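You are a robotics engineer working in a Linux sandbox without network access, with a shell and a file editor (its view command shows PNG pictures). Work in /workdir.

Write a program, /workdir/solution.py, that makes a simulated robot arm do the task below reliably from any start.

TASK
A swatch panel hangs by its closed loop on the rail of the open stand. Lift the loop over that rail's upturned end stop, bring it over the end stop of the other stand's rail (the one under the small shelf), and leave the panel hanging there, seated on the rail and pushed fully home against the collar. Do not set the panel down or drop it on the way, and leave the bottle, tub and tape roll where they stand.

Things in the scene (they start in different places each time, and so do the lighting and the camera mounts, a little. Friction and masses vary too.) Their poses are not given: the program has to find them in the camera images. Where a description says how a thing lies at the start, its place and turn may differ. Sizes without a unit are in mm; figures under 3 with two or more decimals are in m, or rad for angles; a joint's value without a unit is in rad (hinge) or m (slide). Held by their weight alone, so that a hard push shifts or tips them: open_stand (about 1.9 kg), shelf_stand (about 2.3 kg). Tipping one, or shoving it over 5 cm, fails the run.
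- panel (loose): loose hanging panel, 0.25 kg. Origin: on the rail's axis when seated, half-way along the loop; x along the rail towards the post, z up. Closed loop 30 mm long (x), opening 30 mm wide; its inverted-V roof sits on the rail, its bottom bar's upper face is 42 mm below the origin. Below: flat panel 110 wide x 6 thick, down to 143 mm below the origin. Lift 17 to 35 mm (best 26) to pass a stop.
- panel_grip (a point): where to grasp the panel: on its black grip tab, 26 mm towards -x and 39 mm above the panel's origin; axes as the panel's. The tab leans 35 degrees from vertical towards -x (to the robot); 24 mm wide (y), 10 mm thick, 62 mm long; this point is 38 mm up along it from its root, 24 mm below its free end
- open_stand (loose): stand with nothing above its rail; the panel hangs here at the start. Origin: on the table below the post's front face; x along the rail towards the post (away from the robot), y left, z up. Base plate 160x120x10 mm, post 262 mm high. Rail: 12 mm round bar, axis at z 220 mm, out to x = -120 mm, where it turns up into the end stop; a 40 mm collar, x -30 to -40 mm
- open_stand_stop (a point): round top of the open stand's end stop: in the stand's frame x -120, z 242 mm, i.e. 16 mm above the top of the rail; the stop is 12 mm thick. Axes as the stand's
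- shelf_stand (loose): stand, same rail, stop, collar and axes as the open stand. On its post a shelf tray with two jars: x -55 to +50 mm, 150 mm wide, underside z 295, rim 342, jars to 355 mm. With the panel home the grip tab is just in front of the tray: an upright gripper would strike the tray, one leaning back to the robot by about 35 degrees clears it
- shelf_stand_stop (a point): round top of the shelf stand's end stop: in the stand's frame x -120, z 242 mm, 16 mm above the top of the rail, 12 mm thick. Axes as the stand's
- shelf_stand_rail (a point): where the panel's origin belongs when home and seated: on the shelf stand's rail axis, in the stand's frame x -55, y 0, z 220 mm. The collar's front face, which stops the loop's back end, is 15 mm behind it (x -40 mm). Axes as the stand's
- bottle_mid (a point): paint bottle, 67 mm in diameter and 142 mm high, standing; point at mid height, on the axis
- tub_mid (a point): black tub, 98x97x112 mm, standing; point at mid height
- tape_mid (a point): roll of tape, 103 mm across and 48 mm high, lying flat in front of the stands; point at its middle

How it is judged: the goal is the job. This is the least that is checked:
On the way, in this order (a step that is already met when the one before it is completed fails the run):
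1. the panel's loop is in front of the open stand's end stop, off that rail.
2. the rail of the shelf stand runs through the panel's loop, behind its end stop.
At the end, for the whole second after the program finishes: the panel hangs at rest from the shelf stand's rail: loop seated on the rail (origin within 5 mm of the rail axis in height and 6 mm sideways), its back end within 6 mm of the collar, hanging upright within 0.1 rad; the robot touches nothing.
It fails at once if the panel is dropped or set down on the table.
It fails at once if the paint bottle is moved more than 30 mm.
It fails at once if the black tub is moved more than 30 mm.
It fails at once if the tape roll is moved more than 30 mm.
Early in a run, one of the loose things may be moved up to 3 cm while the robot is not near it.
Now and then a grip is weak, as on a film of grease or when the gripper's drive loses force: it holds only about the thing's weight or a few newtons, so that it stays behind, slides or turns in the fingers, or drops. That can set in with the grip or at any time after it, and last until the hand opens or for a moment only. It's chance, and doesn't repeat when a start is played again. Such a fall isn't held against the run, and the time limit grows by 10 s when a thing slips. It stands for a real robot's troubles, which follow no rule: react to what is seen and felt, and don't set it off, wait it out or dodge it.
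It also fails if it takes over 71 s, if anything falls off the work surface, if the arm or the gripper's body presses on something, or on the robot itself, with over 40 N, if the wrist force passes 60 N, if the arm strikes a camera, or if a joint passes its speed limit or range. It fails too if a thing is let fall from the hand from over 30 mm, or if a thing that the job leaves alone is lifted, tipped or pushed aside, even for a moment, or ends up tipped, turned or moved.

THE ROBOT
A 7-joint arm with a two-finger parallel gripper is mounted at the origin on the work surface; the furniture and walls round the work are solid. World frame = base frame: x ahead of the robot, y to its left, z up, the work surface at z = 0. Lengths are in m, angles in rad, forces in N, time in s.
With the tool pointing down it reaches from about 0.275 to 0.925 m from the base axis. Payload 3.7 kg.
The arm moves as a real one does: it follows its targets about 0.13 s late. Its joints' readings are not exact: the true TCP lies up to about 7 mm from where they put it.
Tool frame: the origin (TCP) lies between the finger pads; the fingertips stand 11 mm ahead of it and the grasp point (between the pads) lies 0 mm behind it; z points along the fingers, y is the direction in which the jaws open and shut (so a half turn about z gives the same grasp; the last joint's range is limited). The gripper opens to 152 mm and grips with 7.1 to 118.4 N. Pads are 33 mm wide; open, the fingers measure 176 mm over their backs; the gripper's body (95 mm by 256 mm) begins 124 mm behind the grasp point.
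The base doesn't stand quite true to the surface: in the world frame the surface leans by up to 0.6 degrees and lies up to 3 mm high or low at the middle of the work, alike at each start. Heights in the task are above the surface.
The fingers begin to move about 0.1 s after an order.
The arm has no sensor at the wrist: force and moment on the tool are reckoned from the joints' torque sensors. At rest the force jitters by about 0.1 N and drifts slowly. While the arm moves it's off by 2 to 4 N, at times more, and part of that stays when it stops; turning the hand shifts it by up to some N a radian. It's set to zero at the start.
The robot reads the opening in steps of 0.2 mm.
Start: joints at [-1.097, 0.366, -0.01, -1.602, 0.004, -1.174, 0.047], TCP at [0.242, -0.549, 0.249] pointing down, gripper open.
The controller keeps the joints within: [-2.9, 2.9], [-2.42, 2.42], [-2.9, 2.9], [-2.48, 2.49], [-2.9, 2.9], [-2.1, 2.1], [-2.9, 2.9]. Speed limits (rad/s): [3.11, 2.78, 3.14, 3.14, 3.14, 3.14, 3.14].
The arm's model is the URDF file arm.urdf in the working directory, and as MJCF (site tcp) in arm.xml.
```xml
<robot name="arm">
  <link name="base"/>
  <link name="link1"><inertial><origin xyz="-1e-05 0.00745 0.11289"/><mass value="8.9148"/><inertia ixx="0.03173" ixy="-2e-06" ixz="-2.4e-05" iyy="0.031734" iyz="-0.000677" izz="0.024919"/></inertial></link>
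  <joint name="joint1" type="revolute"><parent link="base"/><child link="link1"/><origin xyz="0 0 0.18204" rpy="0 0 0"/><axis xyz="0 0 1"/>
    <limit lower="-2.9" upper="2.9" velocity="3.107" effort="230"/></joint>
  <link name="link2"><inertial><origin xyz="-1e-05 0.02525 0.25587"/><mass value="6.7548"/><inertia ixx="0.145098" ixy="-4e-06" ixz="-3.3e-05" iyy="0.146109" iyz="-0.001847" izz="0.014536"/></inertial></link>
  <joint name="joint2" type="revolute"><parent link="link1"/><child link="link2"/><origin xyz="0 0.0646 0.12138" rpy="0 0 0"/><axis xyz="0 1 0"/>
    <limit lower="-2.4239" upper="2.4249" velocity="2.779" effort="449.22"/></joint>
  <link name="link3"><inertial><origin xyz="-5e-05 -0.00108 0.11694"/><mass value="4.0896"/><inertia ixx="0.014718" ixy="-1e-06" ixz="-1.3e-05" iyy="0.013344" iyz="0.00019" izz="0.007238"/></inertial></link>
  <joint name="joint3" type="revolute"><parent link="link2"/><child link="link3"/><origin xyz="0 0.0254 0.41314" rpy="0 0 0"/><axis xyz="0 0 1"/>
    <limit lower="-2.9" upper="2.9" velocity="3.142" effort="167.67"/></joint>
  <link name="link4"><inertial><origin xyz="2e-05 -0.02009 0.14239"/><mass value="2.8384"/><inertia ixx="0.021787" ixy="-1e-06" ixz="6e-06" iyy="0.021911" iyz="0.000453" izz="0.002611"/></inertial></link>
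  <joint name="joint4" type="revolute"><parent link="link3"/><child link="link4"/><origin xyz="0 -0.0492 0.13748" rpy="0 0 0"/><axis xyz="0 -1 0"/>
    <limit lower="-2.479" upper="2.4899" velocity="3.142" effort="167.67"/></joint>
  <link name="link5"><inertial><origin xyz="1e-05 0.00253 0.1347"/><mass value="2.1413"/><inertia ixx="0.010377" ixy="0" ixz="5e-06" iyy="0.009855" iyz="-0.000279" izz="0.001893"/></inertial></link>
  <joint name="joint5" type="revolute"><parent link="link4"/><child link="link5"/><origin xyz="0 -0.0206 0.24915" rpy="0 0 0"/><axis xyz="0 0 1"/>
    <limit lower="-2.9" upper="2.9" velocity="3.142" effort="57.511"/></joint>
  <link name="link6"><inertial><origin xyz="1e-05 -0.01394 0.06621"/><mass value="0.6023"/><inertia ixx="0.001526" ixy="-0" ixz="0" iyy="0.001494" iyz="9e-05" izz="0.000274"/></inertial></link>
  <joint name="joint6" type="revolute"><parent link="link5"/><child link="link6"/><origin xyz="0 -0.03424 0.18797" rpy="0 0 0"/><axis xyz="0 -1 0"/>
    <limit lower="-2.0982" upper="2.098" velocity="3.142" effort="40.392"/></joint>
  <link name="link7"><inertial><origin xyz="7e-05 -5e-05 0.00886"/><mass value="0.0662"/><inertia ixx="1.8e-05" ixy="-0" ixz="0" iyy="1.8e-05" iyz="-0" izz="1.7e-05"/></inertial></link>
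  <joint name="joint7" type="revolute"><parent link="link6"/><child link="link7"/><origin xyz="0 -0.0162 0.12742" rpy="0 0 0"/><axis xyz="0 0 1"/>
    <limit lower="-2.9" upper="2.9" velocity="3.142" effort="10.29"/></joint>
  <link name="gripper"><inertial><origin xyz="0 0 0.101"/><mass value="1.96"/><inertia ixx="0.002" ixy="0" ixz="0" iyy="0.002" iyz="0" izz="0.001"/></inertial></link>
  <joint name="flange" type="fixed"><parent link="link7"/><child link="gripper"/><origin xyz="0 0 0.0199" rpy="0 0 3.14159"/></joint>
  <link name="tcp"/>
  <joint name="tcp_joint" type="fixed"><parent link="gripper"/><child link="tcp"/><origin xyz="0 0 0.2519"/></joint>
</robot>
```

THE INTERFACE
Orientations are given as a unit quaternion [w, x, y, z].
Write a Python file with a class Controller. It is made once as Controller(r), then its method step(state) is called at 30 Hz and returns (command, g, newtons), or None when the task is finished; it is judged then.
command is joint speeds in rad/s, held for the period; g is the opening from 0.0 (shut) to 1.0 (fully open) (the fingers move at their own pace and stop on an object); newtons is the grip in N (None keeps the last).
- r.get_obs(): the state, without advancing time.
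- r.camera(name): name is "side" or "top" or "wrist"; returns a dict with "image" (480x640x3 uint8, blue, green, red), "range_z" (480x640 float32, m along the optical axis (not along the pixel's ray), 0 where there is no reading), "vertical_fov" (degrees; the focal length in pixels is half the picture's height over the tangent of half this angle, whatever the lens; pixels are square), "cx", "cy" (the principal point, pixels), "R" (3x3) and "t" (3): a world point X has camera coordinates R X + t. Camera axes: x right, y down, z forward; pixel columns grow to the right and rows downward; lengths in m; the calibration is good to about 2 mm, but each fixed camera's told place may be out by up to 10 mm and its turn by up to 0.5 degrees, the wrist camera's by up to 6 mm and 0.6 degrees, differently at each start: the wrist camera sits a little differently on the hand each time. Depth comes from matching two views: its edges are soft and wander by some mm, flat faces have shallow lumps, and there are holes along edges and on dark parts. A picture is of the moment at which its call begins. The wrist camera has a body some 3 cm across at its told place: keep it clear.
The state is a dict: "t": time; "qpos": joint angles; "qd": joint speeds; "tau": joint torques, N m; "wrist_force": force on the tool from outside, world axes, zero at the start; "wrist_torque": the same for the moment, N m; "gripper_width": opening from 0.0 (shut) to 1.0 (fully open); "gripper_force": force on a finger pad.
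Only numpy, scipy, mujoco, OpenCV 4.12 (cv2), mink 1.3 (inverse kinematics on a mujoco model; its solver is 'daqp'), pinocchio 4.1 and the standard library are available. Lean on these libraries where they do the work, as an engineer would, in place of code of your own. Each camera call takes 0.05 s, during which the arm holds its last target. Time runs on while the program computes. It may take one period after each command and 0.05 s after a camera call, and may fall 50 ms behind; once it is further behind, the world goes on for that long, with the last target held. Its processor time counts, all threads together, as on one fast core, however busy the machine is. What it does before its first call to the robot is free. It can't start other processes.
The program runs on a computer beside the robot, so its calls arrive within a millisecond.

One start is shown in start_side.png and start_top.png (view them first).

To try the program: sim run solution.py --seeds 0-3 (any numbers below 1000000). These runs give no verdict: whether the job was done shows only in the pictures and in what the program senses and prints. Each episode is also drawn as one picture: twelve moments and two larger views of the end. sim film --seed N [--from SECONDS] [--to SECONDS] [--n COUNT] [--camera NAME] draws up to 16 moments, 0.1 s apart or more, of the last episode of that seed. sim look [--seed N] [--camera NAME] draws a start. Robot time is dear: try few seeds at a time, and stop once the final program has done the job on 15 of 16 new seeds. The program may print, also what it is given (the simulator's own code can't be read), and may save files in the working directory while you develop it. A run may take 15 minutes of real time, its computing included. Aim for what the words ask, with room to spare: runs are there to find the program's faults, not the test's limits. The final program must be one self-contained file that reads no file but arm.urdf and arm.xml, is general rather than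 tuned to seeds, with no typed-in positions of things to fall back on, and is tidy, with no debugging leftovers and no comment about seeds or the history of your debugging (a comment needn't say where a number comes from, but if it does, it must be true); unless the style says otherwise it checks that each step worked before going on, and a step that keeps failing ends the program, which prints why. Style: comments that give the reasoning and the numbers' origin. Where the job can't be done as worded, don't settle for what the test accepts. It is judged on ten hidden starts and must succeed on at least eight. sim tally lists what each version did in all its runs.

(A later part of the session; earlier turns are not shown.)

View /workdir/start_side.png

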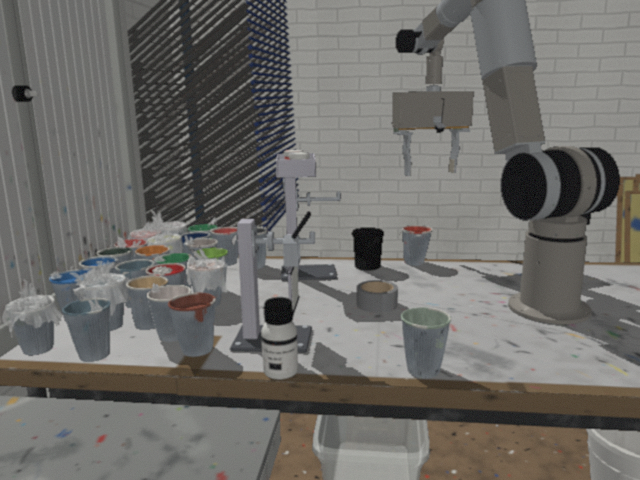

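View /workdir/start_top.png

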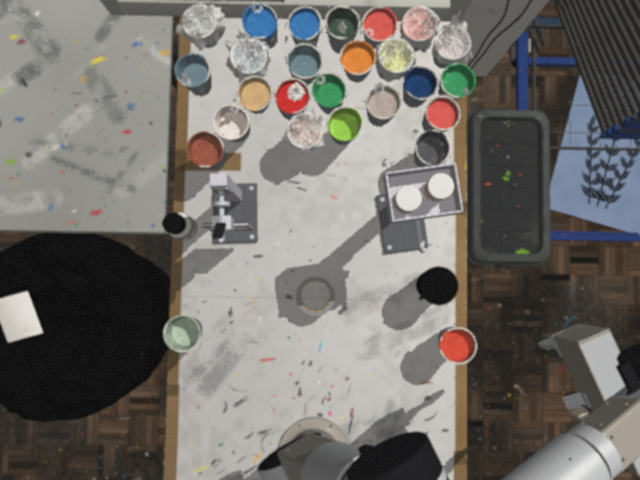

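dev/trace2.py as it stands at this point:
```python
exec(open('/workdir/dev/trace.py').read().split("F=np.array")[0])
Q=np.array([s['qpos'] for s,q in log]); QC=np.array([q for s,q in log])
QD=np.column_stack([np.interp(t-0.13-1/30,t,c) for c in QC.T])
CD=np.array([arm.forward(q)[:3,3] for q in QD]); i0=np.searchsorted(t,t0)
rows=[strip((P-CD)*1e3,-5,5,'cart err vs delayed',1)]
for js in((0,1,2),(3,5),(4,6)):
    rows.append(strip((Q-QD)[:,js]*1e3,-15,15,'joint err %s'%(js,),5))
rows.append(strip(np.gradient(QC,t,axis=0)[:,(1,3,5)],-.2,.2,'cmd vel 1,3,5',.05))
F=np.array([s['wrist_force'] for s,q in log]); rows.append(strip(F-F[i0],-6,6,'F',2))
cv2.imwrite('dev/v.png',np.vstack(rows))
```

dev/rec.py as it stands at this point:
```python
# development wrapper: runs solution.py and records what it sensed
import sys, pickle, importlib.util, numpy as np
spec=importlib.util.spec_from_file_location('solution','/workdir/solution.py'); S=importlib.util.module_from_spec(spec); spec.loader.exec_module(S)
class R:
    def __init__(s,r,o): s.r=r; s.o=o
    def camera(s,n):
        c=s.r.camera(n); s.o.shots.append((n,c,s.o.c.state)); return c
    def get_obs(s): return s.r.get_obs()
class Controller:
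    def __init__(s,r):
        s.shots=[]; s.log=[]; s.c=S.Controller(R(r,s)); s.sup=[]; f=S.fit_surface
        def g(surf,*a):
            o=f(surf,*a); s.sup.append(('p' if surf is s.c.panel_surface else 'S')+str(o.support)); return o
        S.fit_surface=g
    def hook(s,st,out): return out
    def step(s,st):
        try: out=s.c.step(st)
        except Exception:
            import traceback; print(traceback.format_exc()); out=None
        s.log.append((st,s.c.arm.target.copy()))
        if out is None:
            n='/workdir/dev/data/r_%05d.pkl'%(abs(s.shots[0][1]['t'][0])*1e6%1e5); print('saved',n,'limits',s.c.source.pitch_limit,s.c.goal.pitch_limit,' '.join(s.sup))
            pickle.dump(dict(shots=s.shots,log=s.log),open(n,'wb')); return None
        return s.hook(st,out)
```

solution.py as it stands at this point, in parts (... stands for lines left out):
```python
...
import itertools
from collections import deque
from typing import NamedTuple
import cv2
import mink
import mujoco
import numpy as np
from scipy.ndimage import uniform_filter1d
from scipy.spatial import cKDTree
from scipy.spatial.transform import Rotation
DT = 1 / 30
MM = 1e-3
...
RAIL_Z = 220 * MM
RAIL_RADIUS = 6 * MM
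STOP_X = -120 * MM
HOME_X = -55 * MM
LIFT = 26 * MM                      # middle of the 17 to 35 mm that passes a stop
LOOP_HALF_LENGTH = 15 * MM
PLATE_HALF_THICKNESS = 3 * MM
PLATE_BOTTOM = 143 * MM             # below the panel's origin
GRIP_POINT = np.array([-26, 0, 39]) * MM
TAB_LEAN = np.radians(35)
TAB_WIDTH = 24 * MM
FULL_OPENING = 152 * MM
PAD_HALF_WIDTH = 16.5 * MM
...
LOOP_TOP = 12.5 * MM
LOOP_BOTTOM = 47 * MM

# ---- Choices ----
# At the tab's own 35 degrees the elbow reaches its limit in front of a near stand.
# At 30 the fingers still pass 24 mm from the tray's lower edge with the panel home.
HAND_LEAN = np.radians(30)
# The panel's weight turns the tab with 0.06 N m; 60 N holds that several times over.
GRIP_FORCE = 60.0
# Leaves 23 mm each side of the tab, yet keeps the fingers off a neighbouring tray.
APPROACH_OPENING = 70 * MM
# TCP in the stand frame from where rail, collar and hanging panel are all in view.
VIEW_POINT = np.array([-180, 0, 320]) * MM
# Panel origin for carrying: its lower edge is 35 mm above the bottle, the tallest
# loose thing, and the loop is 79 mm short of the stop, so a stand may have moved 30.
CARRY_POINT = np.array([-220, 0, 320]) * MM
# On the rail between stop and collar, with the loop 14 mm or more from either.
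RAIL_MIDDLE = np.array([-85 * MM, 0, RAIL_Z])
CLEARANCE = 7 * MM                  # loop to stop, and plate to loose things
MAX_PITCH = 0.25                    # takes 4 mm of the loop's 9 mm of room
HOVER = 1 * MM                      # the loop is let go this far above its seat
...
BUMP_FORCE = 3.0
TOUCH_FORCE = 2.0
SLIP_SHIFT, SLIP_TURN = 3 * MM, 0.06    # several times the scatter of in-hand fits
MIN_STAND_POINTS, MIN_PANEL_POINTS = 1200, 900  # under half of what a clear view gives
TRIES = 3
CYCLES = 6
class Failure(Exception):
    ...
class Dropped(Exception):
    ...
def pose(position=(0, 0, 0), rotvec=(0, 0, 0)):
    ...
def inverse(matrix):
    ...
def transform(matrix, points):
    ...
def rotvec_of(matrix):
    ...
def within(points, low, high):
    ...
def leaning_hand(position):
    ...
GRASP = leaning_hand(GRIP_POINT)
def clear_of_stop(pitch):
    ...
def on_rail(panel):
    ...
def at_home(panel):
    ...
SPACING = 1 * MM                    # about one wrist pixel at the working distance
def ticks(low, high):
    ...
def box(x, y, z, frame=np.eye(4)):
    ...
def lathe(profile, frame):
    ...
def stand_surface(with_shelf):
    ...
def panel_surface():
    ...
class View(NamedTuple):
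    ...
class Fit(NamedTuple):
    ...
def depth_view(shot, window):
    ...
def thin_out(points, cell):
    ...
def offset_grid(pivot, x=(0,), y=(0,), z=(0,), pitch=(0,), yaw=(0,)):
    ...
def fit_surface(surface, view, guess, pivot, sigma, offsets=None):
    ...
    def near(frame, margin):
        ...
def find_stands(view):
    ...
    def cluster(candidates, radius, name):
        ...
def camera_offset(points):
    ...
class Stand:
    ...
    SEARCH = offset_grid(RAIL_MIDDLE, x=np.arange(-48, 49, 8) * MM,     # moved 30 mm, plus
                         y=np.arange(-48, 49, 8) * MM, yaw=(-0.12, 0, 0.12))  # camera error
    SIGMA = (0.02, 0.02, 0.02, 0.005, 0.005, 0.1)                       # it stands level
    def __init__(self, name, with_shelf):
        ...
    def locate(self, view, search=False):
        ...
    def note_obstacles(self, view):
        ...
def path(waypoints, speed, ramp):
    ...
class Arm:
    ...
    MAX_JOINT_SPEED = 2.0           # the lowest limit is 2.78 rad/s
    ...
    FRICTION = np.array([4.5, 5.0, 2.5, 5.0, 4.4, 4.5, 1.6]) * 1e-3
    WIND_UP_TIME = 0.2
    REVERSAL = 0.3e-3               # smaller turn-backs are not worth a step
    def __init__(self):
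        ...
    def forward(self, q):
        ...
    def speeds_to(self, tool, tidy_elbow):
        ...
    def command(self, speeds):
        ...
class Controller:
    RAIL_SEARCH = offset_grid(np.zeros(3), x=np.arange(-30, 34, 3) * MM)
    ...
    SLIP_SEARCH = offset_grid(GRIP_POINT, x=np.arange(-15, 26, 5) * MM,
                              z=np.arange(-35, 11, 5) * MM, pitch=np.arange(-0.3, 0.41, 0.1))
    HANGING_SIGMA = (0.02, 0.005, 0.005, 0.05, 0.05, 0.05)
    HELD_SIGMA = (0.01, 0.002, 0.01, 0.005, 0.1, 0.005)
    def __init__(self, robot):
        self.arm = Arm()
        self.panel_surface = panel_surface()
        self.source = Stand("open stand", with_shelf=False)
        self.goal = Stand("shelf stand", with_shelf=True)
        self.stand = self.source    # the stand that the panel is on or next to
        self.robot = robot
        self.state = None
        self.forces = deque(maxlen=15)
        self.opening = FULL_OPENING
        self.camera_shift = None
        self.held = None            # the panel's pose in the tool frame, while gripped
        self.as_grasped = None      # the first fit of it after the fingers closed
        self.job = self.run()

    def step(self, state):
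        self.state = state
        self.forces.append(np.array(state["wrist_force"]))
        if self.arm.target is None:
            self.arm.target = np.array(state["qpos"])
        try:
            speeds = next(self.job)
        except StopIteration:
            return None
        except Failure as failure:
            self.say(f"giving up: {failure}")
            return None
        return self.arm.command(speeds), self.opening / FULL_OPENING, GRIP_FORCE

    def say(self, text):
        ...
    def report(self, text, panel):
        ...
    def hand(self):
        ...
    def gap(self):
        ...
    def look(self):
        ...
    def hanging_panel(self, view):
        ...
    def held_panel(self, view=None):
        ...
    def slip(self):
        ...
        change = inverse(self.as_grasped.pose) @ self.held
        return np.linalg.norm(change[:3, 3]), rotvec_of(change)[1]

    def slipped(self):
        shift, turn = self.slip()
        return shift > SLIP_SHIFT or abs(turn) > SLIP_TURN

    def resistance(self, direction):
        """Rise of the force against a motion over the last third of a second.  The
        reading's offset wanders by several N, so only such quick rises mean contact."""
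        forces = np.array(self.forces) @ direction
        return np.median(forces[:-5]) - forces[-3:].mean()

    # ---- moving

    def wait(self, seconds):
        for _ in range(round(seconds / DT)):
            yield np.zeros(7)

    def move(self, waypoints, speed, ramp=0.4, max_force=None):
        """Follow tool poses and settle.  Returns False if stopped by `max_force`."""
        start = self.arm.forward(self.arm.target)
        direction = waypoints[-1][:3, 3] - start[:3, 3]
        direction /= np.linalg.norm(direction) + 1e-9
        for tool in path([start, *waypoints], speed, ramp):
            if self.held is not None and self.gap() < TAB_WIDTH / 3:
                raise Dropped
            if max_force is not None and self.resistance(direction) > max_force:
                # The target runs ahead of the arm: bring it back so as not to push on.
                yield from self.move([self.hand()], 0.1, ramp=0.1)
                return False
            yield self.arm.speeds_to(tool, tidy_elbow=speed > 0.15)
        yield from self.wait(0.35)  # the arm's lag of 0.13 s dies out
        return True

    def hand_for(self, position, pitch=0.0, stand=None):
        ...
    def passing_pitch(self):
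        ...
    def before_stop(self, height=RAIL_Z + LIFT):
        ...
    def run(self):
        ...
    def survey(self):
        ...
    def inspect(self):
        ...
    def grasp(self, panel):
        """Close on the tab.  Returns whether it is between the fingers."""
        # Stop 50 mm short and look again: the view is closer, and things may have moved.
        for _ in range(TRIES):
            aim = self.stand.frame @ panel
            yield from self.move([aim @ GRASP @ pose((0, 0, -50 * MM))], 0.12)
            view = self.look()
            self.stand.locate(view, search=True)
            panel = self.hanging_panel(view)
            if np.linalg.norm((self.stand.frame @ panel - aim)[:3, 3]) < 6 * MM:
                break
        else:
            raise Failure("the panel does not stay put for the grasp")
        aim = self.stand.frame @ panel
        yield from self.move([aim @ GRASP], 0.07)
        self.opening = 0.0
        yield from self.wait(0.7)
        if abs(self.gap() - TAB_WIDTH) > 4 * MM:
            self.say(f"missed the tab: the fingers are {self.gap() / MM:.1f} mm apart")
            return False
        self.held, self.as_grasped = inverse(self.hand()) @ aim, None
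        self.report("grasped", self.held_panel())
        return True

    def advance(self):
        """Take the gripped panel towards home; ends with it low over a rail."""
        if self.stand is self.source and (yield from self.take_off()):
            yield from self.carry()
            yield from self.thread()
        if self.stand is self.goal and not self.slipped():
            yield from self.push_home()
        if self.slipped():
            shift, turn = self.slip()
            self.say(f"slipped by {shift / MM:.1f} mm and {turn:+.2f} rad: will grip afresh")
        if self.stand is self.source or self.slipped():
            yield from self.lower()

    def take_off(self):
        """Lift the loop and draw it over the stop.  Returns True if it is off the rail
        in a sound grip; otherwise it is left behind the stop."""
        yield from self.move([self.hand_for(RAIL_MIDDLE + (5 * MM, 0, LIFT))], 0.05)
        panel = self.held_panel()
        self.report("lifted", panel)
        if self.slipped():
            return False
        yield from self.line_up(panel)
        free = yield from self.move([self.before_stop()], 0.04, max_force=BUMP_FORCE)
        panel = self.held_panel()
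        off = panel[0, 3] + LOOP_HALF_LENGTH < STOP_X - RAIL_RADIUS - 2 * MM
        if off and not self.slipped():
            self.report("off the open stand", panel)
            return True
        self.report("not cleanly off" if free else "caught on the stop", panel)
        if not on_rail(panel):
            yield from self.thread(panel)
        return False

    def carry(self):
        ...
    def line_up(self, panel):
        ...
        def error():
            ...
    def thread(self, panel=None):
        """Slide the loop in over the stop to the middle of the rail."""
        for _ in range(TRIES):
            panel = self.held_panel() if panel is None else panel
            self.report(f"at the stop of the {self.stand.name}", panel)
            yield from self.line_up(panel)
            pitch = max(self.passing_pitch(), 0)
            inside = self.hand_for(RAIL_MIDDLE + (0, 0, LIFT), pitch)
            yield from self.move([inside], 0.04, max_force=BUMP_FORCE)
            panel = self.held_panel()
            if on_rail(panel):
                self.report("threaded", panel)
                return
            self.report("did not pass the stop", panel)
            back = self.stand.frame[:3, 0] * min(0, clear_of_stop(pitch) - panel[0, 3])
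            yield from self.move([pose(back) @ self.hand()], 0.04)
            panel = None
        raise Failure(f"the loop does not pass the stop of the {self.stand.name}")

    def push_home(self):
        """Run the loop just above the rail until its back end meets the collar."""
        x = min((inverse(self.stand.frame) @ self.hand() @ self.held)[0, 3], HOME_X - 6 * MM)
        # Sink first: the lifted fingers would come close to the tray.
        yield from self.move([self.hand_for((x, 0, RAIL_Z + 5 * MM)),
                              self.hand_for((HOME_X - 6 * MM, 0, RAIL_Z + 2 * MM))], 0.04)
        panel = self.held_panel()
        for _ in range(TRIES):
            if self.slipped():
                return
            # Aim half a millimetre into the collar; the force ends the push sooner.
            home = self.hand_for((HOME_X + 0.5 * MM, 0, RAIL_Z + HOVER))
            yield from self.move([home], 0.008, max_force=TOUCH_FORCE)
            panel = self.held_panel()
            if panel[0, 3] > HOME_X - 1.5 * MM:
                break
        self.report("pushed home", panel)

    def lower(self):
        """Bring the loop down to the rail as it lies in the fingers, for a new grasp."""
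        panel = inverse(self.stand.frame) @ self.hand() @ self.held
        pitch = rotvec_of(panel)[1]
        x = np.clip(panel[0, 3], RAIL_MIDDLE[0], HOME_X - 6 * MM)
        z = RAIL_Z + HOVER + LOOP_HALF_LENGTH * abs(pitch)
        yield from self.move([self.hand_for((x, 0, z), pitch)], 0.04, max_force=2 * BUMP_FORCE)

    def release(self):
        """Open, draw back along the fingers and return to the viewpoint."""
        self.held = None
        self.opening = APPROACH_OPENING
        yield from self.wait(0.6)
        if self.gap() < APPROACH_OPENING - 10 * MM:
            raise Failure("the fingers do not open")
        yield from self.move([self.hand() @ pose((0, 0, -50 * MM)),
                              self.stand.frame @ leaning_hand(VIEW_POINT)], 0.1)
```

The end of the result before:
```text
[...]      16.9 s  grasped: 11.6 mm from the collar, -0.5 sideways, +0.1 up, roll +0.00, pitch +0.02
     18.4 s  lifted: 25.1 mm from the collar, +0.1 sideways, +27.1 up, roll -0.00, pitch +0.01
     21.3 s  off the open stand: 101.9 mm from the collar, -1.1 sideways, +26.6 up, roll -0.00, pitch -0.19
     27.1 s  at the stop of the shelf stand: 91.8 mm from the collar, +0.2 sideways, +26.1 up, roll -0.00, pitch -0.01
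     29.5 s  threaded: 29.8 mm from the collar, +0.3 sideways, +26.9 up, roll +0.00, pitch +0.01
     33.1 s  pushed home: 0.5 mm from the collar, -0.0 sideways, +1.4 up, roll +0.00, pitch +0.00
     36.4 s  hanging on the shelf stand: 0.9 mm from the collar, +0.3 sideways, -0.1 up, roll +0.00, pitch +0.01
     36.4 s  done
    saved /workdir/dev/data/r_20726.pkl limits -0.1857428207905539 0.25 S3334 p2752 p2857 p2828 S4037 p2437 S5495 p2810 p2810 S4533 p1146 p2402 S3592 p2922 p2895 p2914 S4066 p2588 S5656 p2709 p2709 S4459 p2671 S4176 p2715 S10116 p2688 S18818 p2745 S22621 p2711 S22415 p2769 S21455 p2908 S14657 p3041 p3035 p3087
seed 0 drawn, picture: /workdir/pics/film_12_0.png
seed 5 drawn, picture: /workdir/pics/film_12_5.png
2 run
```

```bash
cd /workdir; python dev/trace2.py dev/data/r_25024.pkl 7 27; cp dev/v.png dev/v3.png; python dev/trace.py dev/data/r_20726.pkl; sim film --seed 5 --from 19.5 --to 23 --n 8 --camera side
```

View /workdir/dev/v3.png

View /workdir/dev/v.png

View /workdir/pics/film_12_5.png

```text
picture: /workdir/pics/part_0_5.png
```

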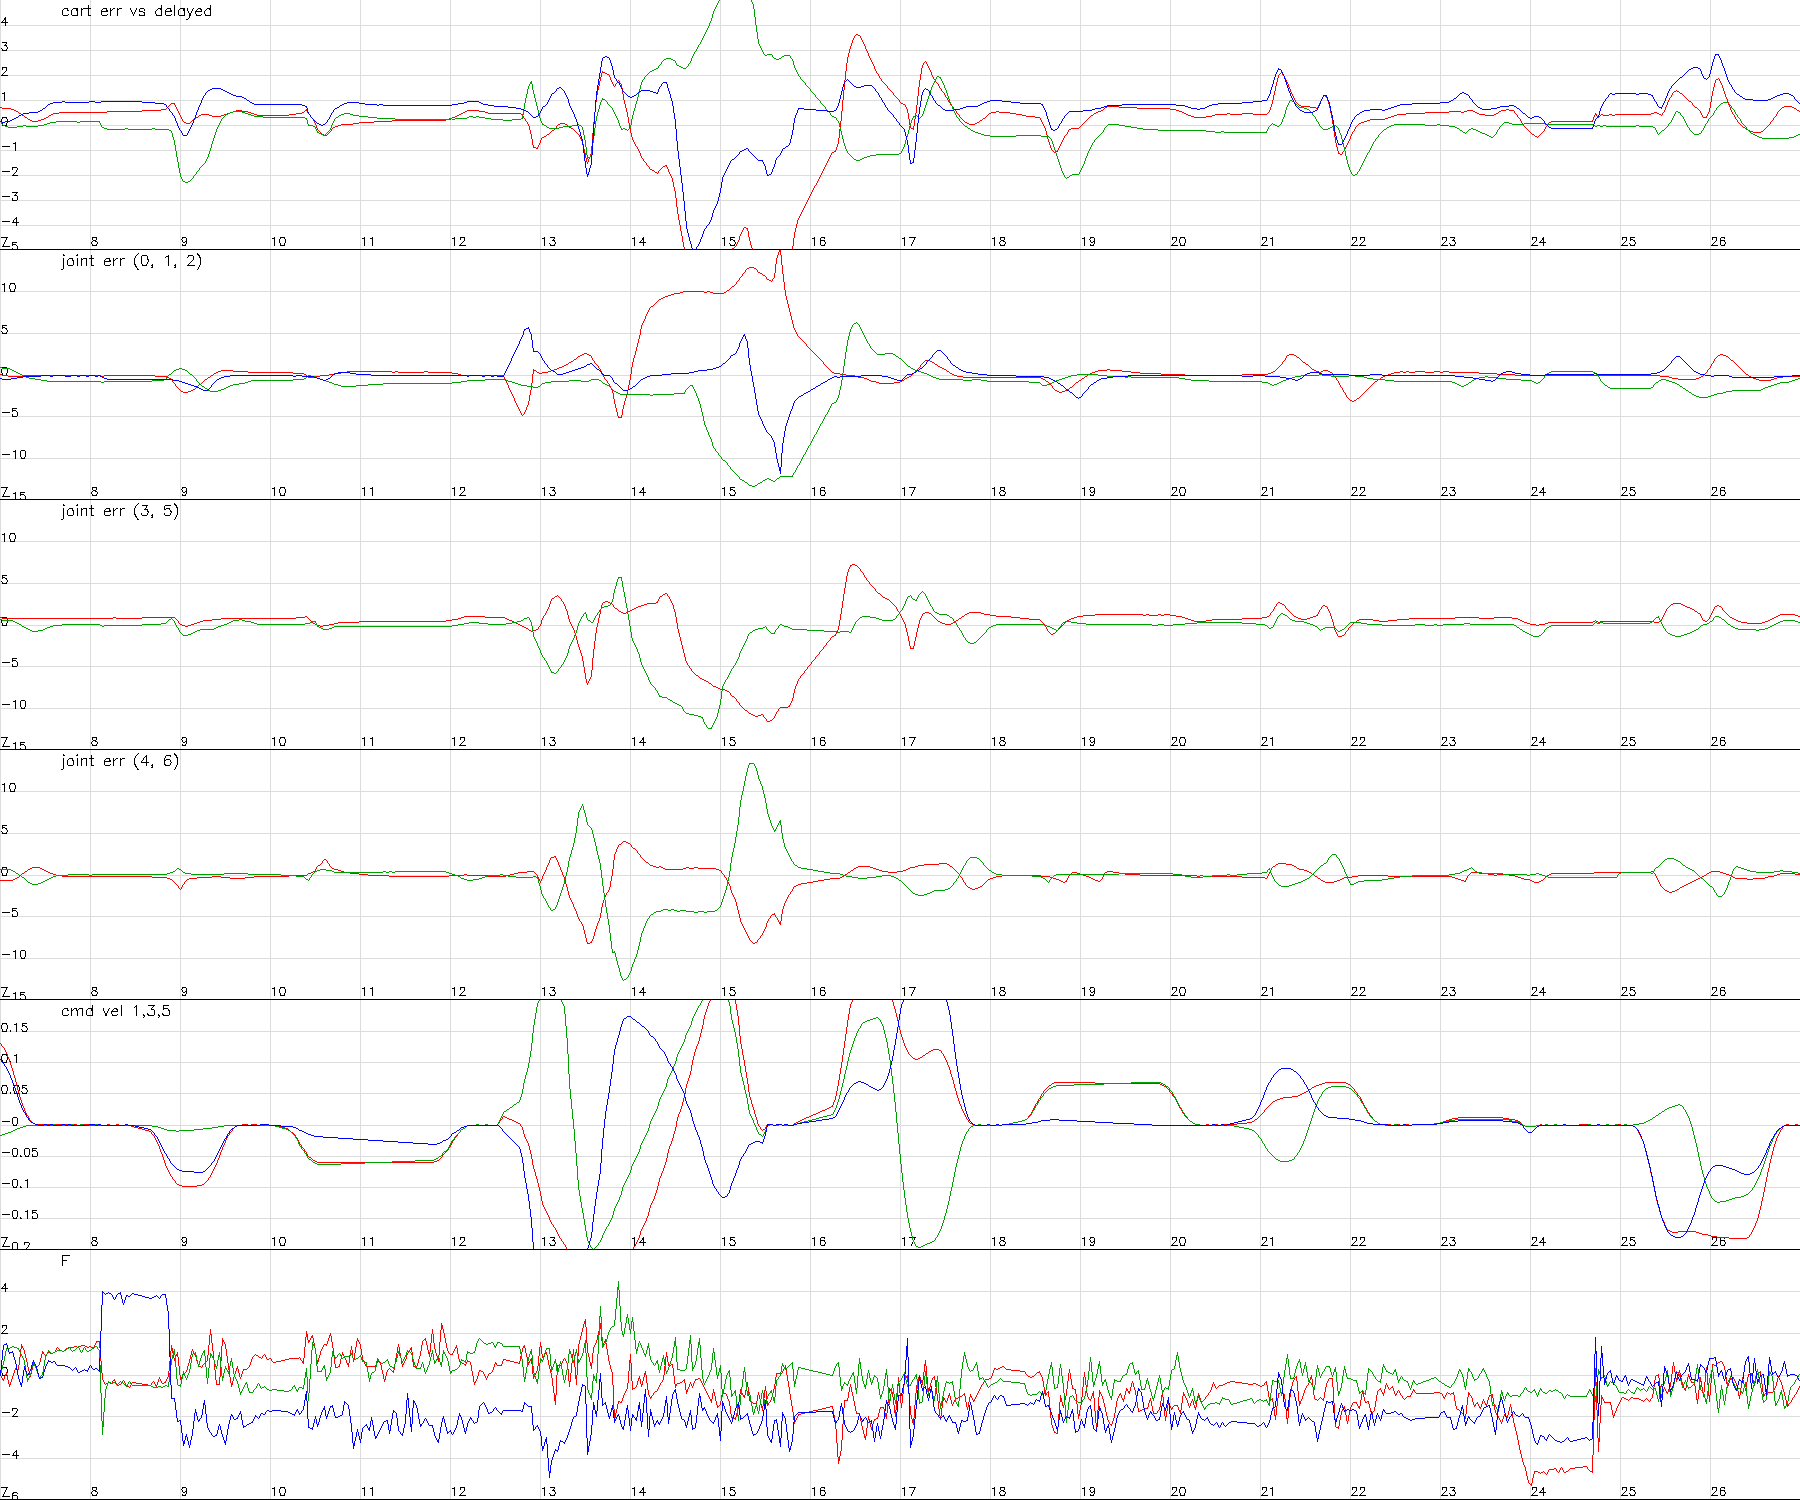

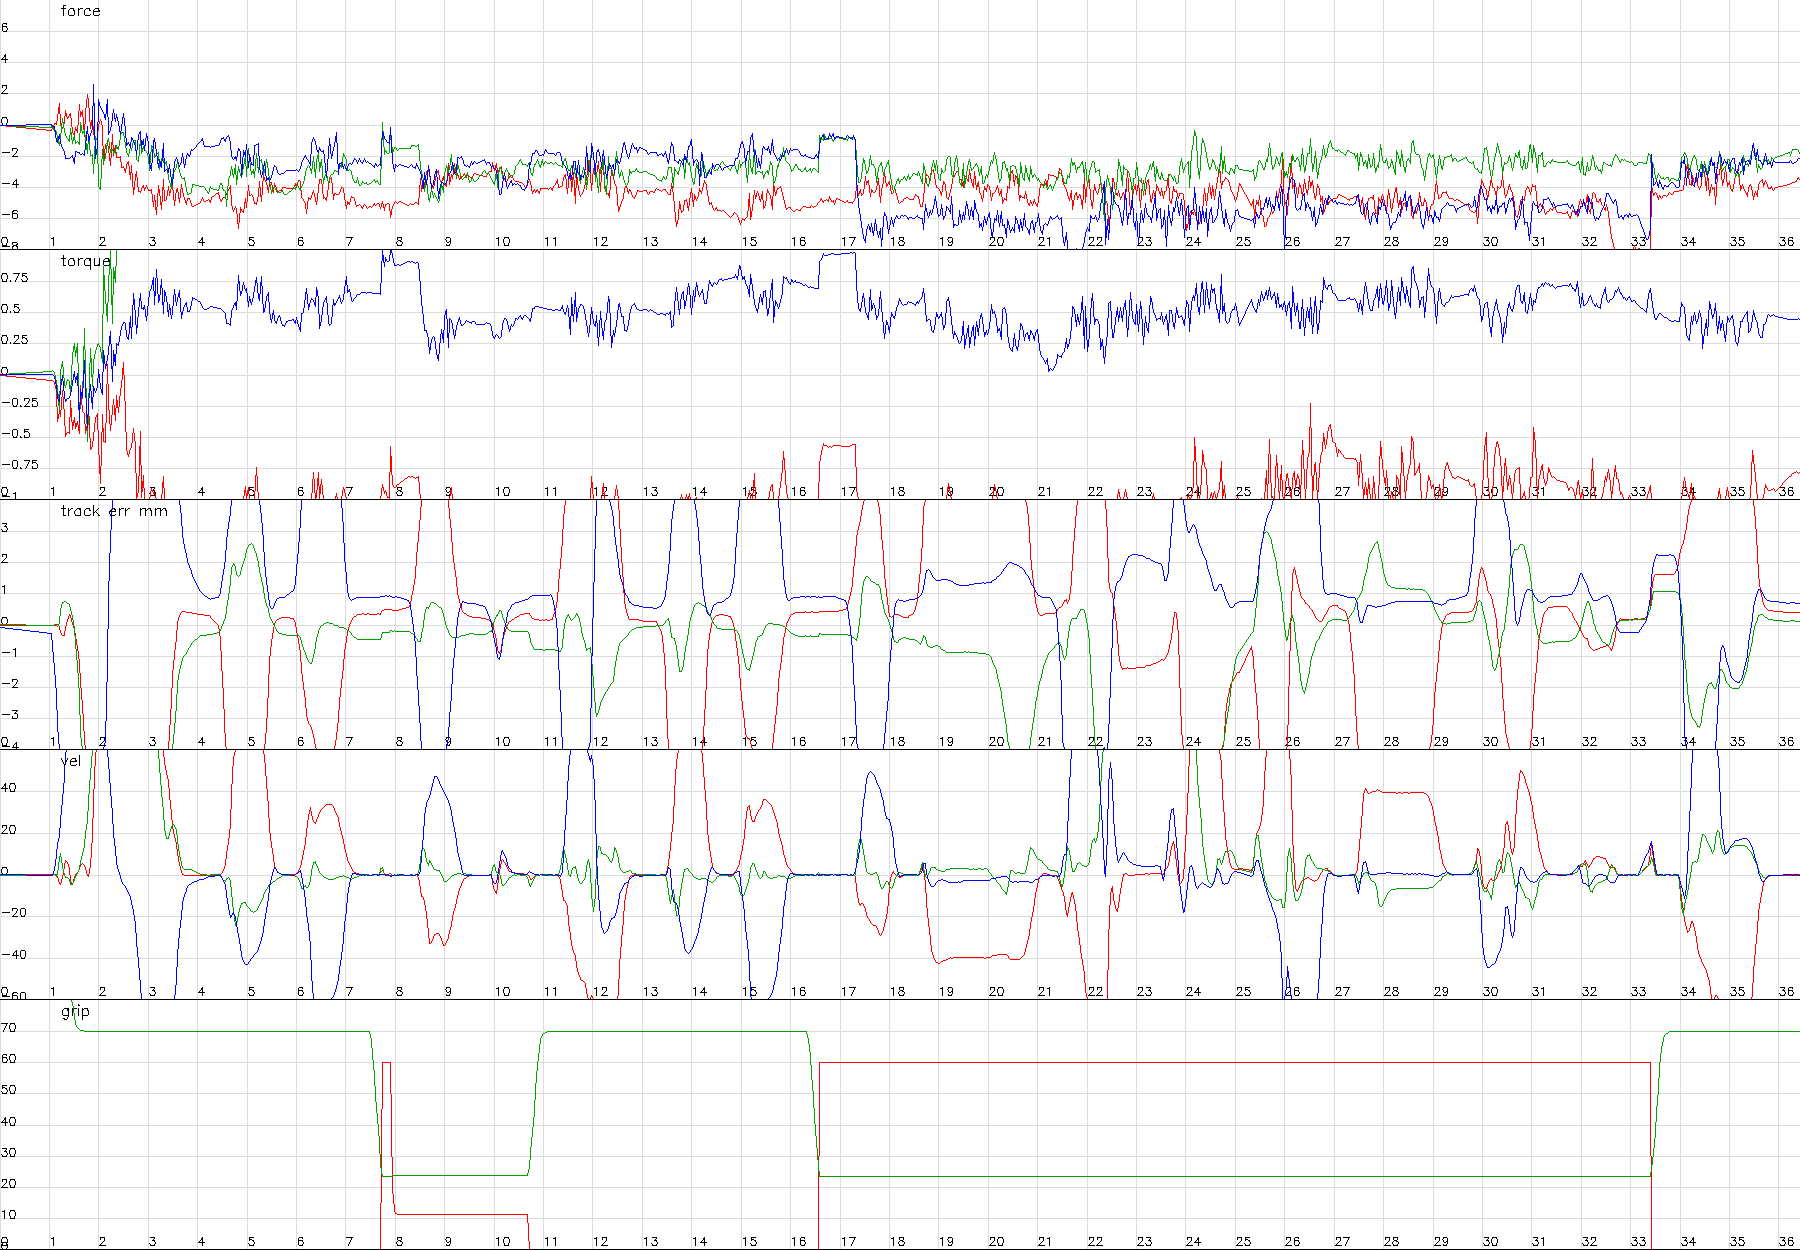

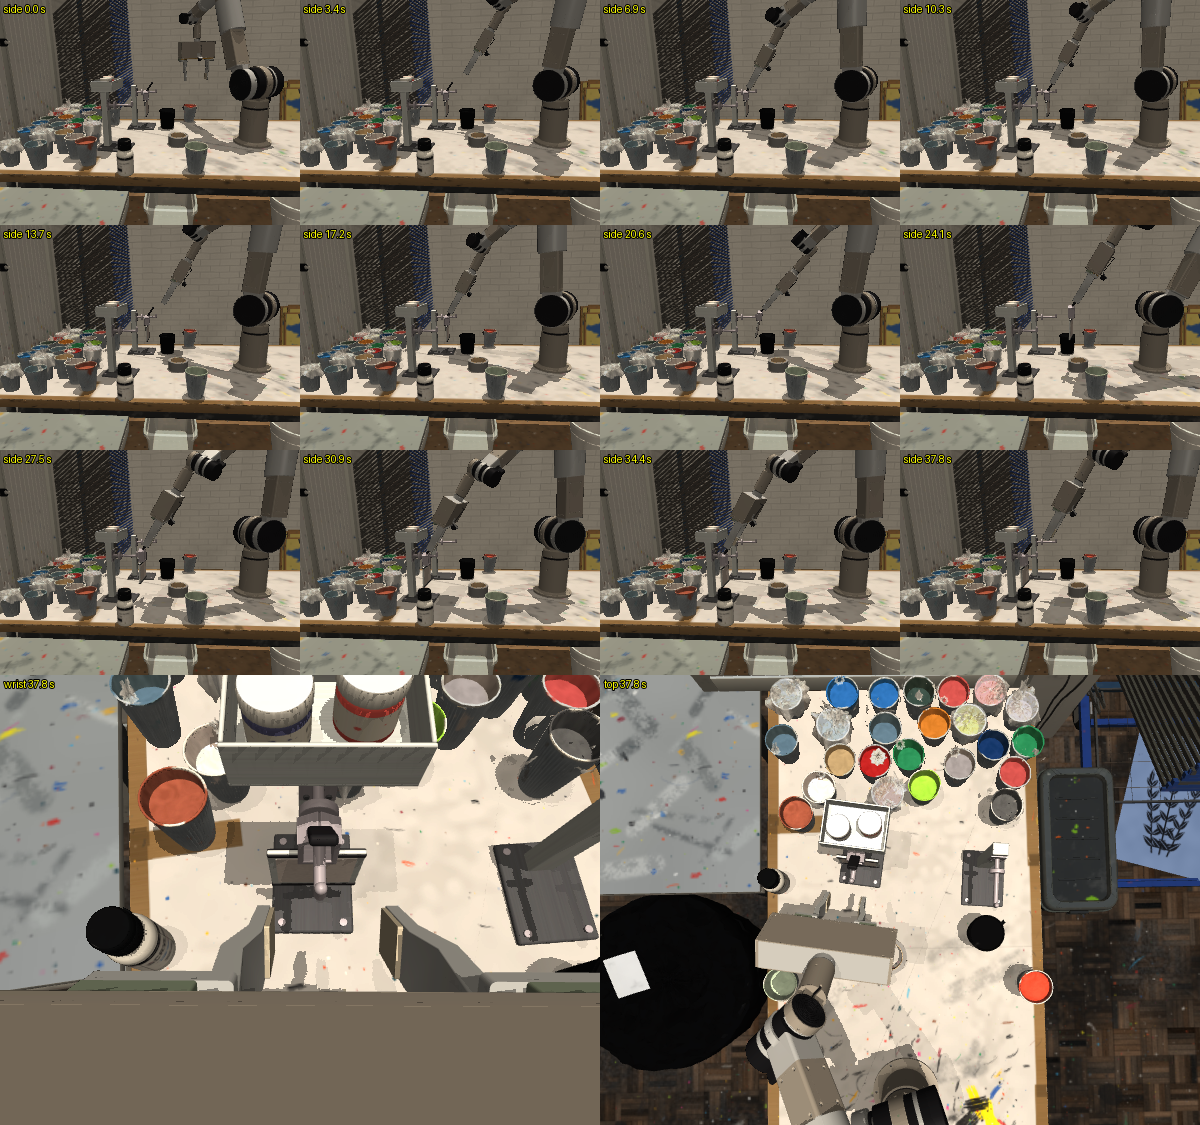

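```bash
cd /workdir; python - <<'E'
s=open('solution.py').read()
def rep(a,b):
    global s
    assert s.count(a)==1,(a,s.count(a)); s=s.replace(a,b)
rep("GRIP_FORCE = 60.0\n","GRIP_FORCE = 60.0\nMAX_GRIP_FORCE = 118.0              # ordered once the grip is felt or seen to give\n")
rep("""        return self.arm.command(speeds), self.opening / FULL_OPENING, GRIP_FORCE
""","""        giving = self.as_grasped is not None and (self.grip_weak() or self.slipped())
        force = MAX_GRIP_FORCE if giving else GRIP_FORCE
        return self.arm.command(speeds), self.opening / FULL_OPENING, force
""")
rep("""    def resistance(self""","""    def grip_weak(self):
        return self.state["gripper_force"] < GRIP_FORCE / 2

    def grip_sound(self):
        return not (self.grip_weak() or self.slipped())

    def bump(self, waypoint, force):
        \"\"\"A test for `move`: has the way to a tool pose met more than `force`?\"\"\"
        direction = waypoint[:3, 3] - self.hand()[:3, 3]
        direction /= np.linalg.norm(direction) + 1e-9
        return lambda: self.resistance(direction) > force

    def resistance(self""")
rep("(self.grip_weak() or self.slipped())\n        force","not self.grip_sound()\n        force")
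rep("""max_force=None):
        \"\"\"Follow tool poses and settle.  Returns False if stopped by `max_force`.\"\"\"
        start = self.arm.forward(self.arm.target)
        direction = waypoints[-1][:3, 3] - start[:3, 3]
        direction /= np.linalg.norm(direction) + 1e-9
        for tool in path([start, *waypoints], speed, ramp):""","""stop_if=()):
        \"\"\"Follow tool poses and settle; stop short once any test in `stop_if` is true.\"\"\"
        for tool in path([self.arm.forward(self.arm.target), *waypoints], speed, ramp):""")
rep("if max_force is not None and self.resistance(direction) > max_force:","if any(test() for test in stop_if):")
rep("ramp=0.1)\n                return False","ramp=0.1)\n                return")
rep("dies out\n        return True\n","dies out\n")
rep("""        if self.stand is self.goal and not self.slipped():
            yield from self.push_home()
        if self.slipped():
            shift, turn = self.slip()
            self.say(f"slipped by {shift / MM:.1f} mm and {turn:+.2f} rad: will grip afresh")
        if self.stand is self.source or self.slipped():
""","""        if self.stand is self.goal and not self.slipped():
            yield from self.push_home()
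        if not self.grip_sound():
            shift, turn = self.slip()
            self.say(f"the grip gave: {self.state['gripper_force']:.0f} N on the pads, "
                     f"panel moved {shift / MM:.1f} mm and {turn:+.2f} rad")
        if self.stand is self.source or self.slipped():
""")
rep("""        yield from self.move([self.hand_for(RAIL_MIDDLE + (5 * MM, 0, LIFT))], 0.05)
        panel = self.held_panel()
        self.report("lifted", panel)
        if self.slipped():
            return False
        yield from self.line_up(panel)
        free = yield from self.move([self.before_stop()], 0.04, max_force=BUMP_FORCE)
""","""        lifted = self.hand_for(RAIL_MIDDLE + (5 * MM, 0, LIFT))
        yield from self.move([lifted], 0.05, stop_if=[self.grip_weak])
        panel = self.held_panel()
        self.report("lifted", panel)
        if self.grip_sound():
            yield from self.line_up(panel)
        if not self.grip_sound():
            return False
        out = self.before_stop()
        yield from self.move([out], 0.04, stop_if=[self.grip_weak, self.bump(out, BUMP_FORCE)])
""")
rep("if off and not self.slipped():","if off and self.grip_sound():")
rep('"not cleanly off" if free else "caught on the stop"','"not cleanly off"')
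rep("[inside], 0.04, max_force=BUMP_FORCE)","[inside], 0.04, stop_if=[self.bump(inside, BUMP_FORCE)])")
rep("0.008, max_force=TOUCH_FORCE)","0.008, stop_if=[self.bump(home, TOUCH_FORCE)])")
rep("""        yield from self.move([self.hand_for((x, 0, z), pitch)], 0.04, max_force=2 * BUMP_FORCE)""",
"""        seat = self.hand_for((x, 0, z), pitch)
        yield from self.move([seat], 0.04, stop_if=[self.bump(seat, 2 * BUMP_FORCE)])""")
rep("""        self.held = None
        self.opening = APPROACH""","""        self.held = self.as_grasped = None
        self.opening = APPROACH""")
rep("self.held, self.as_grasped = inverse(self.hand()) @ aim, None","self.held = inverse(self.hand()) @ aim")
open('solution.py','w').write(s)
s=open('dev/rec.py').read()
rep("            pickle.dump","            g=[(round(a['t'],2),round(a['gripper_force']),round(a['gripper_width']*152,1)) for (a,_),(b,_) in zip(s.log[1:],s.log) if abs(a['gripper_force']-b['gripper_force'])>4]; print('grip',g)\n            pickle.dump")
open('dev/rec.py','w').write(s)
E
sim run dev/rec.py --seeds 1-4,6,7,17,22
```

```text
seed 1: ran (28.12 s, 1.3 s of it while the program computed)
  peaks (forces smoothed over 0.04 s; joint_speed as a share of its limit): {'wrist_N': 5.92, 'joint_speed': 0.42}
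  printed:
      4.1 s  hanging on the open stand: 37.4 mm from the collar, +0.5 sideways, +0.1 up, roll +0.02, pitch +0.01
      7.6 s  grasped: 36.9 mm from the collar, +0.8 sideways, -0.5 up, roll +0.01, pitch +0.01
      9.1 s  lifted: 25.3 mm from the collar, -0.3 sideways, +26.8 up, roll -0.00, pitch +0.01
     11.6 s  off the open stand: 91.9 mm from the collar, -0.1 sideways, +27.6 up, roll -0.00, pitch +0.00
     17.2 s  at the stop of the shelf stand: 92.6 mm from the collar, +0.7 sideways, +26.5 up, roll -0.01, pitch +0.00
     19.6 s  threaded: 29.8 mm from the collar, +0.7 sideways, +26.6 up, roll +0.00, pitch -0.00
     23.4 s  pushed home: 0.1 mm from the collar, -0.4 sideways, +1.2 up, roll +0.00, pitch +0.00
     26.7 s  hanging on the shelf stand: 0.5 mm from the collar, +0.1 sideways, +0.3 up, roll -0.00, pitch +0.01
     26.7 s  done
    saved /workdir/dev/data/r_21505.pkl limits 0.25 0.25 S3471 p2771 p2700 p2714 S3703 p2535 S5466 p2829 p2829 S4227 p2746 S4679 p2832 S8585 p2840 S18768 p2761 S22030 p2727 S22502 p2924 S21520 p2937 S14139 p3004 p3078 p2969
    grip [(7.24, 60, 23.4), (23.7, 0, 25.9)]
seed 2: ran (37.15 s, 1.53 s of it while the program computed)
  peaks (forces smoothed over 0.04 s; joint_speed as a share of its limit): {'wrist_N': 4.82, 'joint_speed': 0.3}
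  printed:
      4.4 s  hanging on the open stand: 16.7 mm from the collar, -0.1 sideways, +0.4 up, roll +0.01, pitch +0.01
      7.9 s  grasped: 16.3 mm from the collar, -0.0 sideways, +0.3 up, roll +0.01, pitch +0.01
      9.4 s  lifted: 31.3 mm from the collar, -0.0 sideways, +22.5 up, roll +0.00, pitch +0.12
      9.4 s  the grip gave: 60 N on the pads, panel moved 7.7 mm and +0.12 rad
     13.5 s  hanging on the open stand: 31.8 mm from the collar, +0.0 sideways, +0.2 up, roll +0.01, pitch +0.02
     16.9 s  grasped: 31.9 mm from the collar, +0.2 sideways, +0.3 up, roll +0.01, pitch +0.02
     18.4 s  lifted: 25.3 mm from the collar, +0.3 sideways, +26.6 up, roll -0.00, pitch +0.00
     20.9 s  off the open stand: 92.0 mm from the collar, +0.5 sideways, +27.0 up, roll -0.00, pitch -0.00
     26.2 s  at the stop of the shelf stand: 92.2 mm from the collar, -1.2 sideways, +26.8 up, roll -0.00, pitch -0.00
     28.6 s  threaded: 29.9 mm from the collar, -0.2 sideways, +26.9 up, roll -0.00, pitch +0.00
     32.4 s  pushed home: 0.4 mm from the collar, +0.3 sideways, +1.4 up, roll -0.00, pitch +0.00
     35.7 s  hanging on the shelf stand: 0.3 mm from the collar, +0.2 sideways, +0.4 up, roll +0.00, pitch +0.01
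     35.7 s  done
    saved /workdir/dev/data/r_30036.pkl limits 0.25 0.25 S3222 p2588 p2764 p2688 S3814 p2298 S5421 p2729 p2729 S4335 p2004 p2004 S3424 p2588 p2672 p2515 S3803 p2400 S5328 p2925 p2925 S4299 p2704 S4769 p2532 S9432 p2644 S18973 p2709 S21886 p2829 S22321 p2853 S21368 p2899 S14438 p3046 p2957 p2940
    grip [(7.61, 60, 23.4), (9.54, 118, 23.0), (10.78, 60, 23.4), (10.88, 0, 26.1), (16.59, 60, 23.4), (32.68, 0, 26.1)]
seed 3: ran (27.72 s, 1.14 s of it while the program computed)
  peaks (forces smoothed over 0.04 s; joint_speed as a share of its limit): {'wrist_N': 4.41, 'joint_speed': 0.4}
  printed:
      3.8 s  hanging on the open stand: 34.6 mm from the collar, -0.7 sideways, +0.3 up, roll +0.01, pitch +0.02
      7.2 s  grasped: 34.4 mm from the collar, +0.5 sideways, +0.4 up, roll +0.01, pitch +0.01
      8.7 s  lifted: 24.6 mm from the collar, -1.2 sideways, +26.7 up, roll -0.00, pitch +0.00
     11.2 s  off the open stand: 92.5 mm from the collar, +1.2 sideways, +27.5 up, roll -0.00, pitch +0.00
     16.9 s  at the stop of the shelf stand: 92.9 mm from the collar, +0.9 sideways, +26.3 up, roll -0.00, pitch +0.01
     19.3 s  threaded: 29.4 mm from the collar, -0.0 sideways, +26.6 up, roll -0.00, pitch +0.00
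     23.0 s  pushed home: -0.1 mm from the collar, +0.1 sideways, +1.4 up, roll +0.00, pitch +0.01
     26.3 s  hanging on the shelf stand: 0.8 mm from the collar, +0.3 sideways, +0.2 up, roll +0.00, pitch +0.01
     26.3 s  done
    saved /workdir/dev/data/r_14759.pkl limits 0.25 0.25 S3449 p2592 p2633 p2639 S3896 p2597 S5630 p2773 p2773 S4501 p2715 S4968 p2608 S9035 p2766 S19149 p2775 S22680 p2733 S22397 p2791 S21758 p2858 S14411 p3021 p3023 p3094
    grip [(6.89, 60, 23.4), (23.3, 0, 26.1)]
seed 4: ran (28.19 s, 1.27 s of it while the program computed)
  peaks (forces smoothed over 0.04 s; joint_speed as a share of its limit): {'wrist_N': 5.16, 'joint_speed': 0.33}
  printed:
      4.5 s  hanging on the open stand: 21.1 mm from the collar, -0.7 sideways, +0.2 up, roll +0.01, pitch +0.01
      8.2 s  grasped: 20.2 mm from the collar, +0.3 sideways, +0.1 up, roll +0.01, pitch +0.02
      9.6 s  lifted: 24.9 mm from the collar, +0.6 sideways, +26.9 up, roll -0.00, pitch +0.00
     12.1 s  off the open stand: 92.4 mm from the collar, -0.2 sideways, +27.0 up, roll -0.00, pitch -0.01
     17.2 s  at the stop of the shelf stand: 92.2 mm from the collar, +0.6 sideways, +26.3 up, roll -0.00, pitch -0.01
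     19.7 s  threaded: 29.6 mm from the collar, -0.0 sideways, +26.4 up, roll -0.00, pitch +0.00
     23.5 s  pushed home: 0.0 mm from the collar, -0.3 sideways, +1.5 up, roll -0.00, pitch +0.00
     26.8 s  hanging on the shelf stand: 0.5 mm from the collar, +0.2 sideways, +0.3 up, roll +0.00, pitch +0.01
     26.8 s  done
    saved /workdir/dev/data/r_22932.pkl limits 0.25 0.25 S3366 p2703 p2769 p2762 S3992 p2711 S5630 p2654 p2654 S4473 p2708 S4910 p2601 S8413 p2498 S18957 p2558 S22441 p2550 S22110 p2762 S21341 p2834 S14523 p3016 p3032 p3035
    grip [(7.87, 60, 23.4), (23.81, 0, 25.9)]
seed 6: ran (28.27 s, 1.22 s of it while the program computed)
  peaks (forces smoothed over 0.04 s; joint_speed as a share of its limit): {'wrist_N': 4.73, 'joint_speed': 0.31}
  printed:
      4.5 s  hanging on the open stand: 34.9 mm from the collar, +1.3 sideways, +0.2 up, roll +0.02, pitch +0.02
      7.9 s  grasped: 34.6 mm from the collar, +1.1 sideways, +0.3 up, roll +0.02, pitch +0.02
      9.4 s  lifted: 24.7 mm from the collar, -0.7 sideways, +26.9 up, roll -0.00, pitch +0.00
     11.9 s  off the open stand: 92.7 mm from the collar, +0.6 sideways, +27.2 up, roll -0.00, pitch +0.00
     17.4 s  at the stop of the shelf stand: 92.2 mm from the collar, +0.0 sideways, +26.1 up, roll -0.00, pitch -0.00
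     19.9 s  threaded: 29.2 mm from the collar, +0.0 sideways, +26.3 up, roll -0.00, pitch -0.00
     23.5 s  pushed home: 0.3 mm from the collar, +0.4 sideways, +1.4 up, roll -0.00, pitch +0.00
     26.8 s  hanging on the shelf stand: 1.0 mm from the collar, +0.1 sideways, +0.3 up, roll -0.01, pitch +0.02
     26.8 s  done
    saved /workdir/dev/data/r_12819.pkl limits 0.25 0.25 S3501 p2661 p2714 p2875 S3854 p2583 S5451 p2726 p2726 S4451 p2748 S4945 p2681 S8846 p2696 S19450 p2733 S22862 p2654 S22403 p2962 S21760 p2921 S14347 p3006 p2880 p2966
    grip [(7.61, 60, 23.4), (23.82, 0, 26.1)]
seed 7: ran (27.17 s, 1.22 s of it while the program computed)
  peaks (forces smoothed over 0.04 s; joint_speed as a share of its limit): {'wrist_N': 4.77, 'joint_speed': 0.25}
  printed:
      4.0 s  hanging on the open stand: 23.0 mm from the collar, -0.3 sideways, +0.4 up, roll +0.01, pitch +0.02
      7.5 s  grasped: 22.6 mm from the collar, +0.1 sideways, +0.4 up, roll +0.00, pitch +0.01
      8.9 s  lifted: 24.7 mm from the collar, +0.8 sideways, +26.9 up, roll -0.00, pitch +0.01
     11.4 s  off the open stand: 92.4 mm from the collar, -0.2 sideways, +26.8 up, roll -0.00, pitch -0.01
     16.1 s  at the stop of the shelf stand: 92.5 mm from the collar, +0.3 sideways, +26.5 up, roll +0.00, pitch +0.00
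     18.5 s  threaded: 29.8 mm from the collar, +0.5 sideways, +26.4 up, roll +0.00, pitch +0.00
     22.6 s  pushed home: -0.0 mm from the collar, -0.1 sideways, +1.1 up, roll +0.00, pitch +0.00
     25.8 s  hanging on the shelf stand: 0.5 mm from the collar, -0.0 sideways, +0.1 up, roll +0.00, pitch +0.02
     25.8 s  done
    saved /workdir/dev/data/r_08515.pkl limits 0.25 0.25 S3353 p2775 p2853 p2812 S3853 p2391 S5467 p2765 p2765 S4323 p2716 S4893 p2547 S10231 p2749 S19102 p2707 S22578 p2853 S22343 p2815 S21310 p2987 S14298 p2984 p2871 p2980
    grip [(7.14, 60, 23.4), (22.85, 0, 26.1)]
seed 17: ran (28.38 s, 0.93 s of it while the program computed)
  peaks (forces smoothed over 0.04 s; joint_speed as a share of its limit): {'wrist_N': 4.6, 'joint_speed': 0.38}
  printed:
      4.5 s  hanging on the open stand: 37.9 mm from the collar, +0.6 sideways, +0.1 up, roll +0.02, pitch +0.01
      8.0 s  grasped: 37.7 mm from the collar, +0.0 sideways, -0.3 up, roll +0.01, pitch +0.01
      9.4 s  lifted: 24.9 mm from the collar, +1.2 sideways, +26.9 up, roll -0.00, pitch +0.01
     11.9 s  off the open stand: 92.4 mm from the collar, -0.3 sideways, +27.6 up, roll -0.00, pitch +0.00
     17.6 s  at the stop of the shelf stand: 92.5 mm from the collar, -1.2 sideways, +26.6 up, roll -0.00, pitch -0.00
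     20.1 s  threaded: 29.9 mm from the collar, -0.6 sideways, +26.6 up, roll -0.00, pitch -0.00
     23.8 s  pushed home: -0.1 mm from the collar, +0.4 sideways, +1.4 up, roll -0.00, pitch +0.00
     27.0 s  hanging on the shelf stand: 0.5 mm from the collar, -0.1 sideways, +0.1 up, roll +0.00, pitch +0.02
     27.0 s  done
    saved /workdir/dev/data/r_29728.pkl limits 0.25 0.25 S3500 p2961 p2874 p2946 S3901 p2331 S5577 p2736 p2736 S4338 p2770 S4768 p2609 S9586 p2575 S19076 p2711 S22454 p2576 S22201 p2734 S21263 p2838 S14426 p3131 p3096 p3104
    grip [(7.63, 60, 23.4), (24.02, 0, 25.9)]
seed 22: ran (27.19 s, 1.01 s of it while the program computed)
  peaks (forces smoothed over 0.04 s; joint_speed as a share of its limit): {'wrist_N': 5.3, 'joint_speed': 0.29}
  printed:
      3.8 s  hanging on the open stand: 20.2 mm from the collar, -0.2 sideways, +0.1 up, roll +0.01, pitch +0.02
      7.4 s  grasped: 19.8 mm from the collar, +0.1 sideways, +0.2 up, roll +0.02, pitch +0.01
      8.9 s  lifted: 24.7 mm from the collar, +0.1 sideways, +26.9 up, roll -0.00, pitch +0.00
     11.3 s  off the open stand: 92.6 mm from the collar, +0.3 sideways, +26.2 up, roll -0.00, pitch -0.00
     16.5 s  at the stop of the shelf stand: 91.5 mm from the collar, -2.3 sideways, +27.8 up, roll -0.00, pitch +0.00
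     18.9 s  threaded: 29.5 mm from the collar, +0.4 sideways, +27.1 up, roll -0.00, pitch -0.00
     22.6 s  pushed home: -0.1 mm from the collar, +0.3 sideways, +1.9 up, roll -0.00, pitch +0.00
     25.8 s  hanging on the shelf stand: 0.9 mm from the collar, +0.4 sideways, +0.1 up, roll +0.00, pitch +0.01
     25.8 s  done
    saved /workdir/dev/data/r_07047.pkl limits 0.25 0.25 S3237 p2750 p2758 p2708 S3917 p2190 S5481 p2647 p2647 S4348 p2657 S4834 p2564 S9044 p2576 S19065 p2582 S22287 p2668 S22718 p2710 S21614 p2782 S14514 p2986 p2974 p2921
    grip [(7.1, 60, 23.4), (22.88, 0, 26.1)]
seed 1 drawn, picture: /workdir/pics/film_20_1.png
seed 2 drawn, picture: /workdir/pics/film_20_2.png
seed 3 drawn, picture: /workdir/pics/film_20_3.png
seed 4 drawn, picture: /workdir/pics/film_20_4.png
seed 6 drawn, picture: /workdir/pics/film_20_6.png
seed 7 drawn, picture: /workdir/pics/film_20_7.png
seed 17 drawn, picture: /workdir/pics/film_20_17.png
seed 22 drawn, picture: /workdir/pics/film_20_22.png
8 run
```

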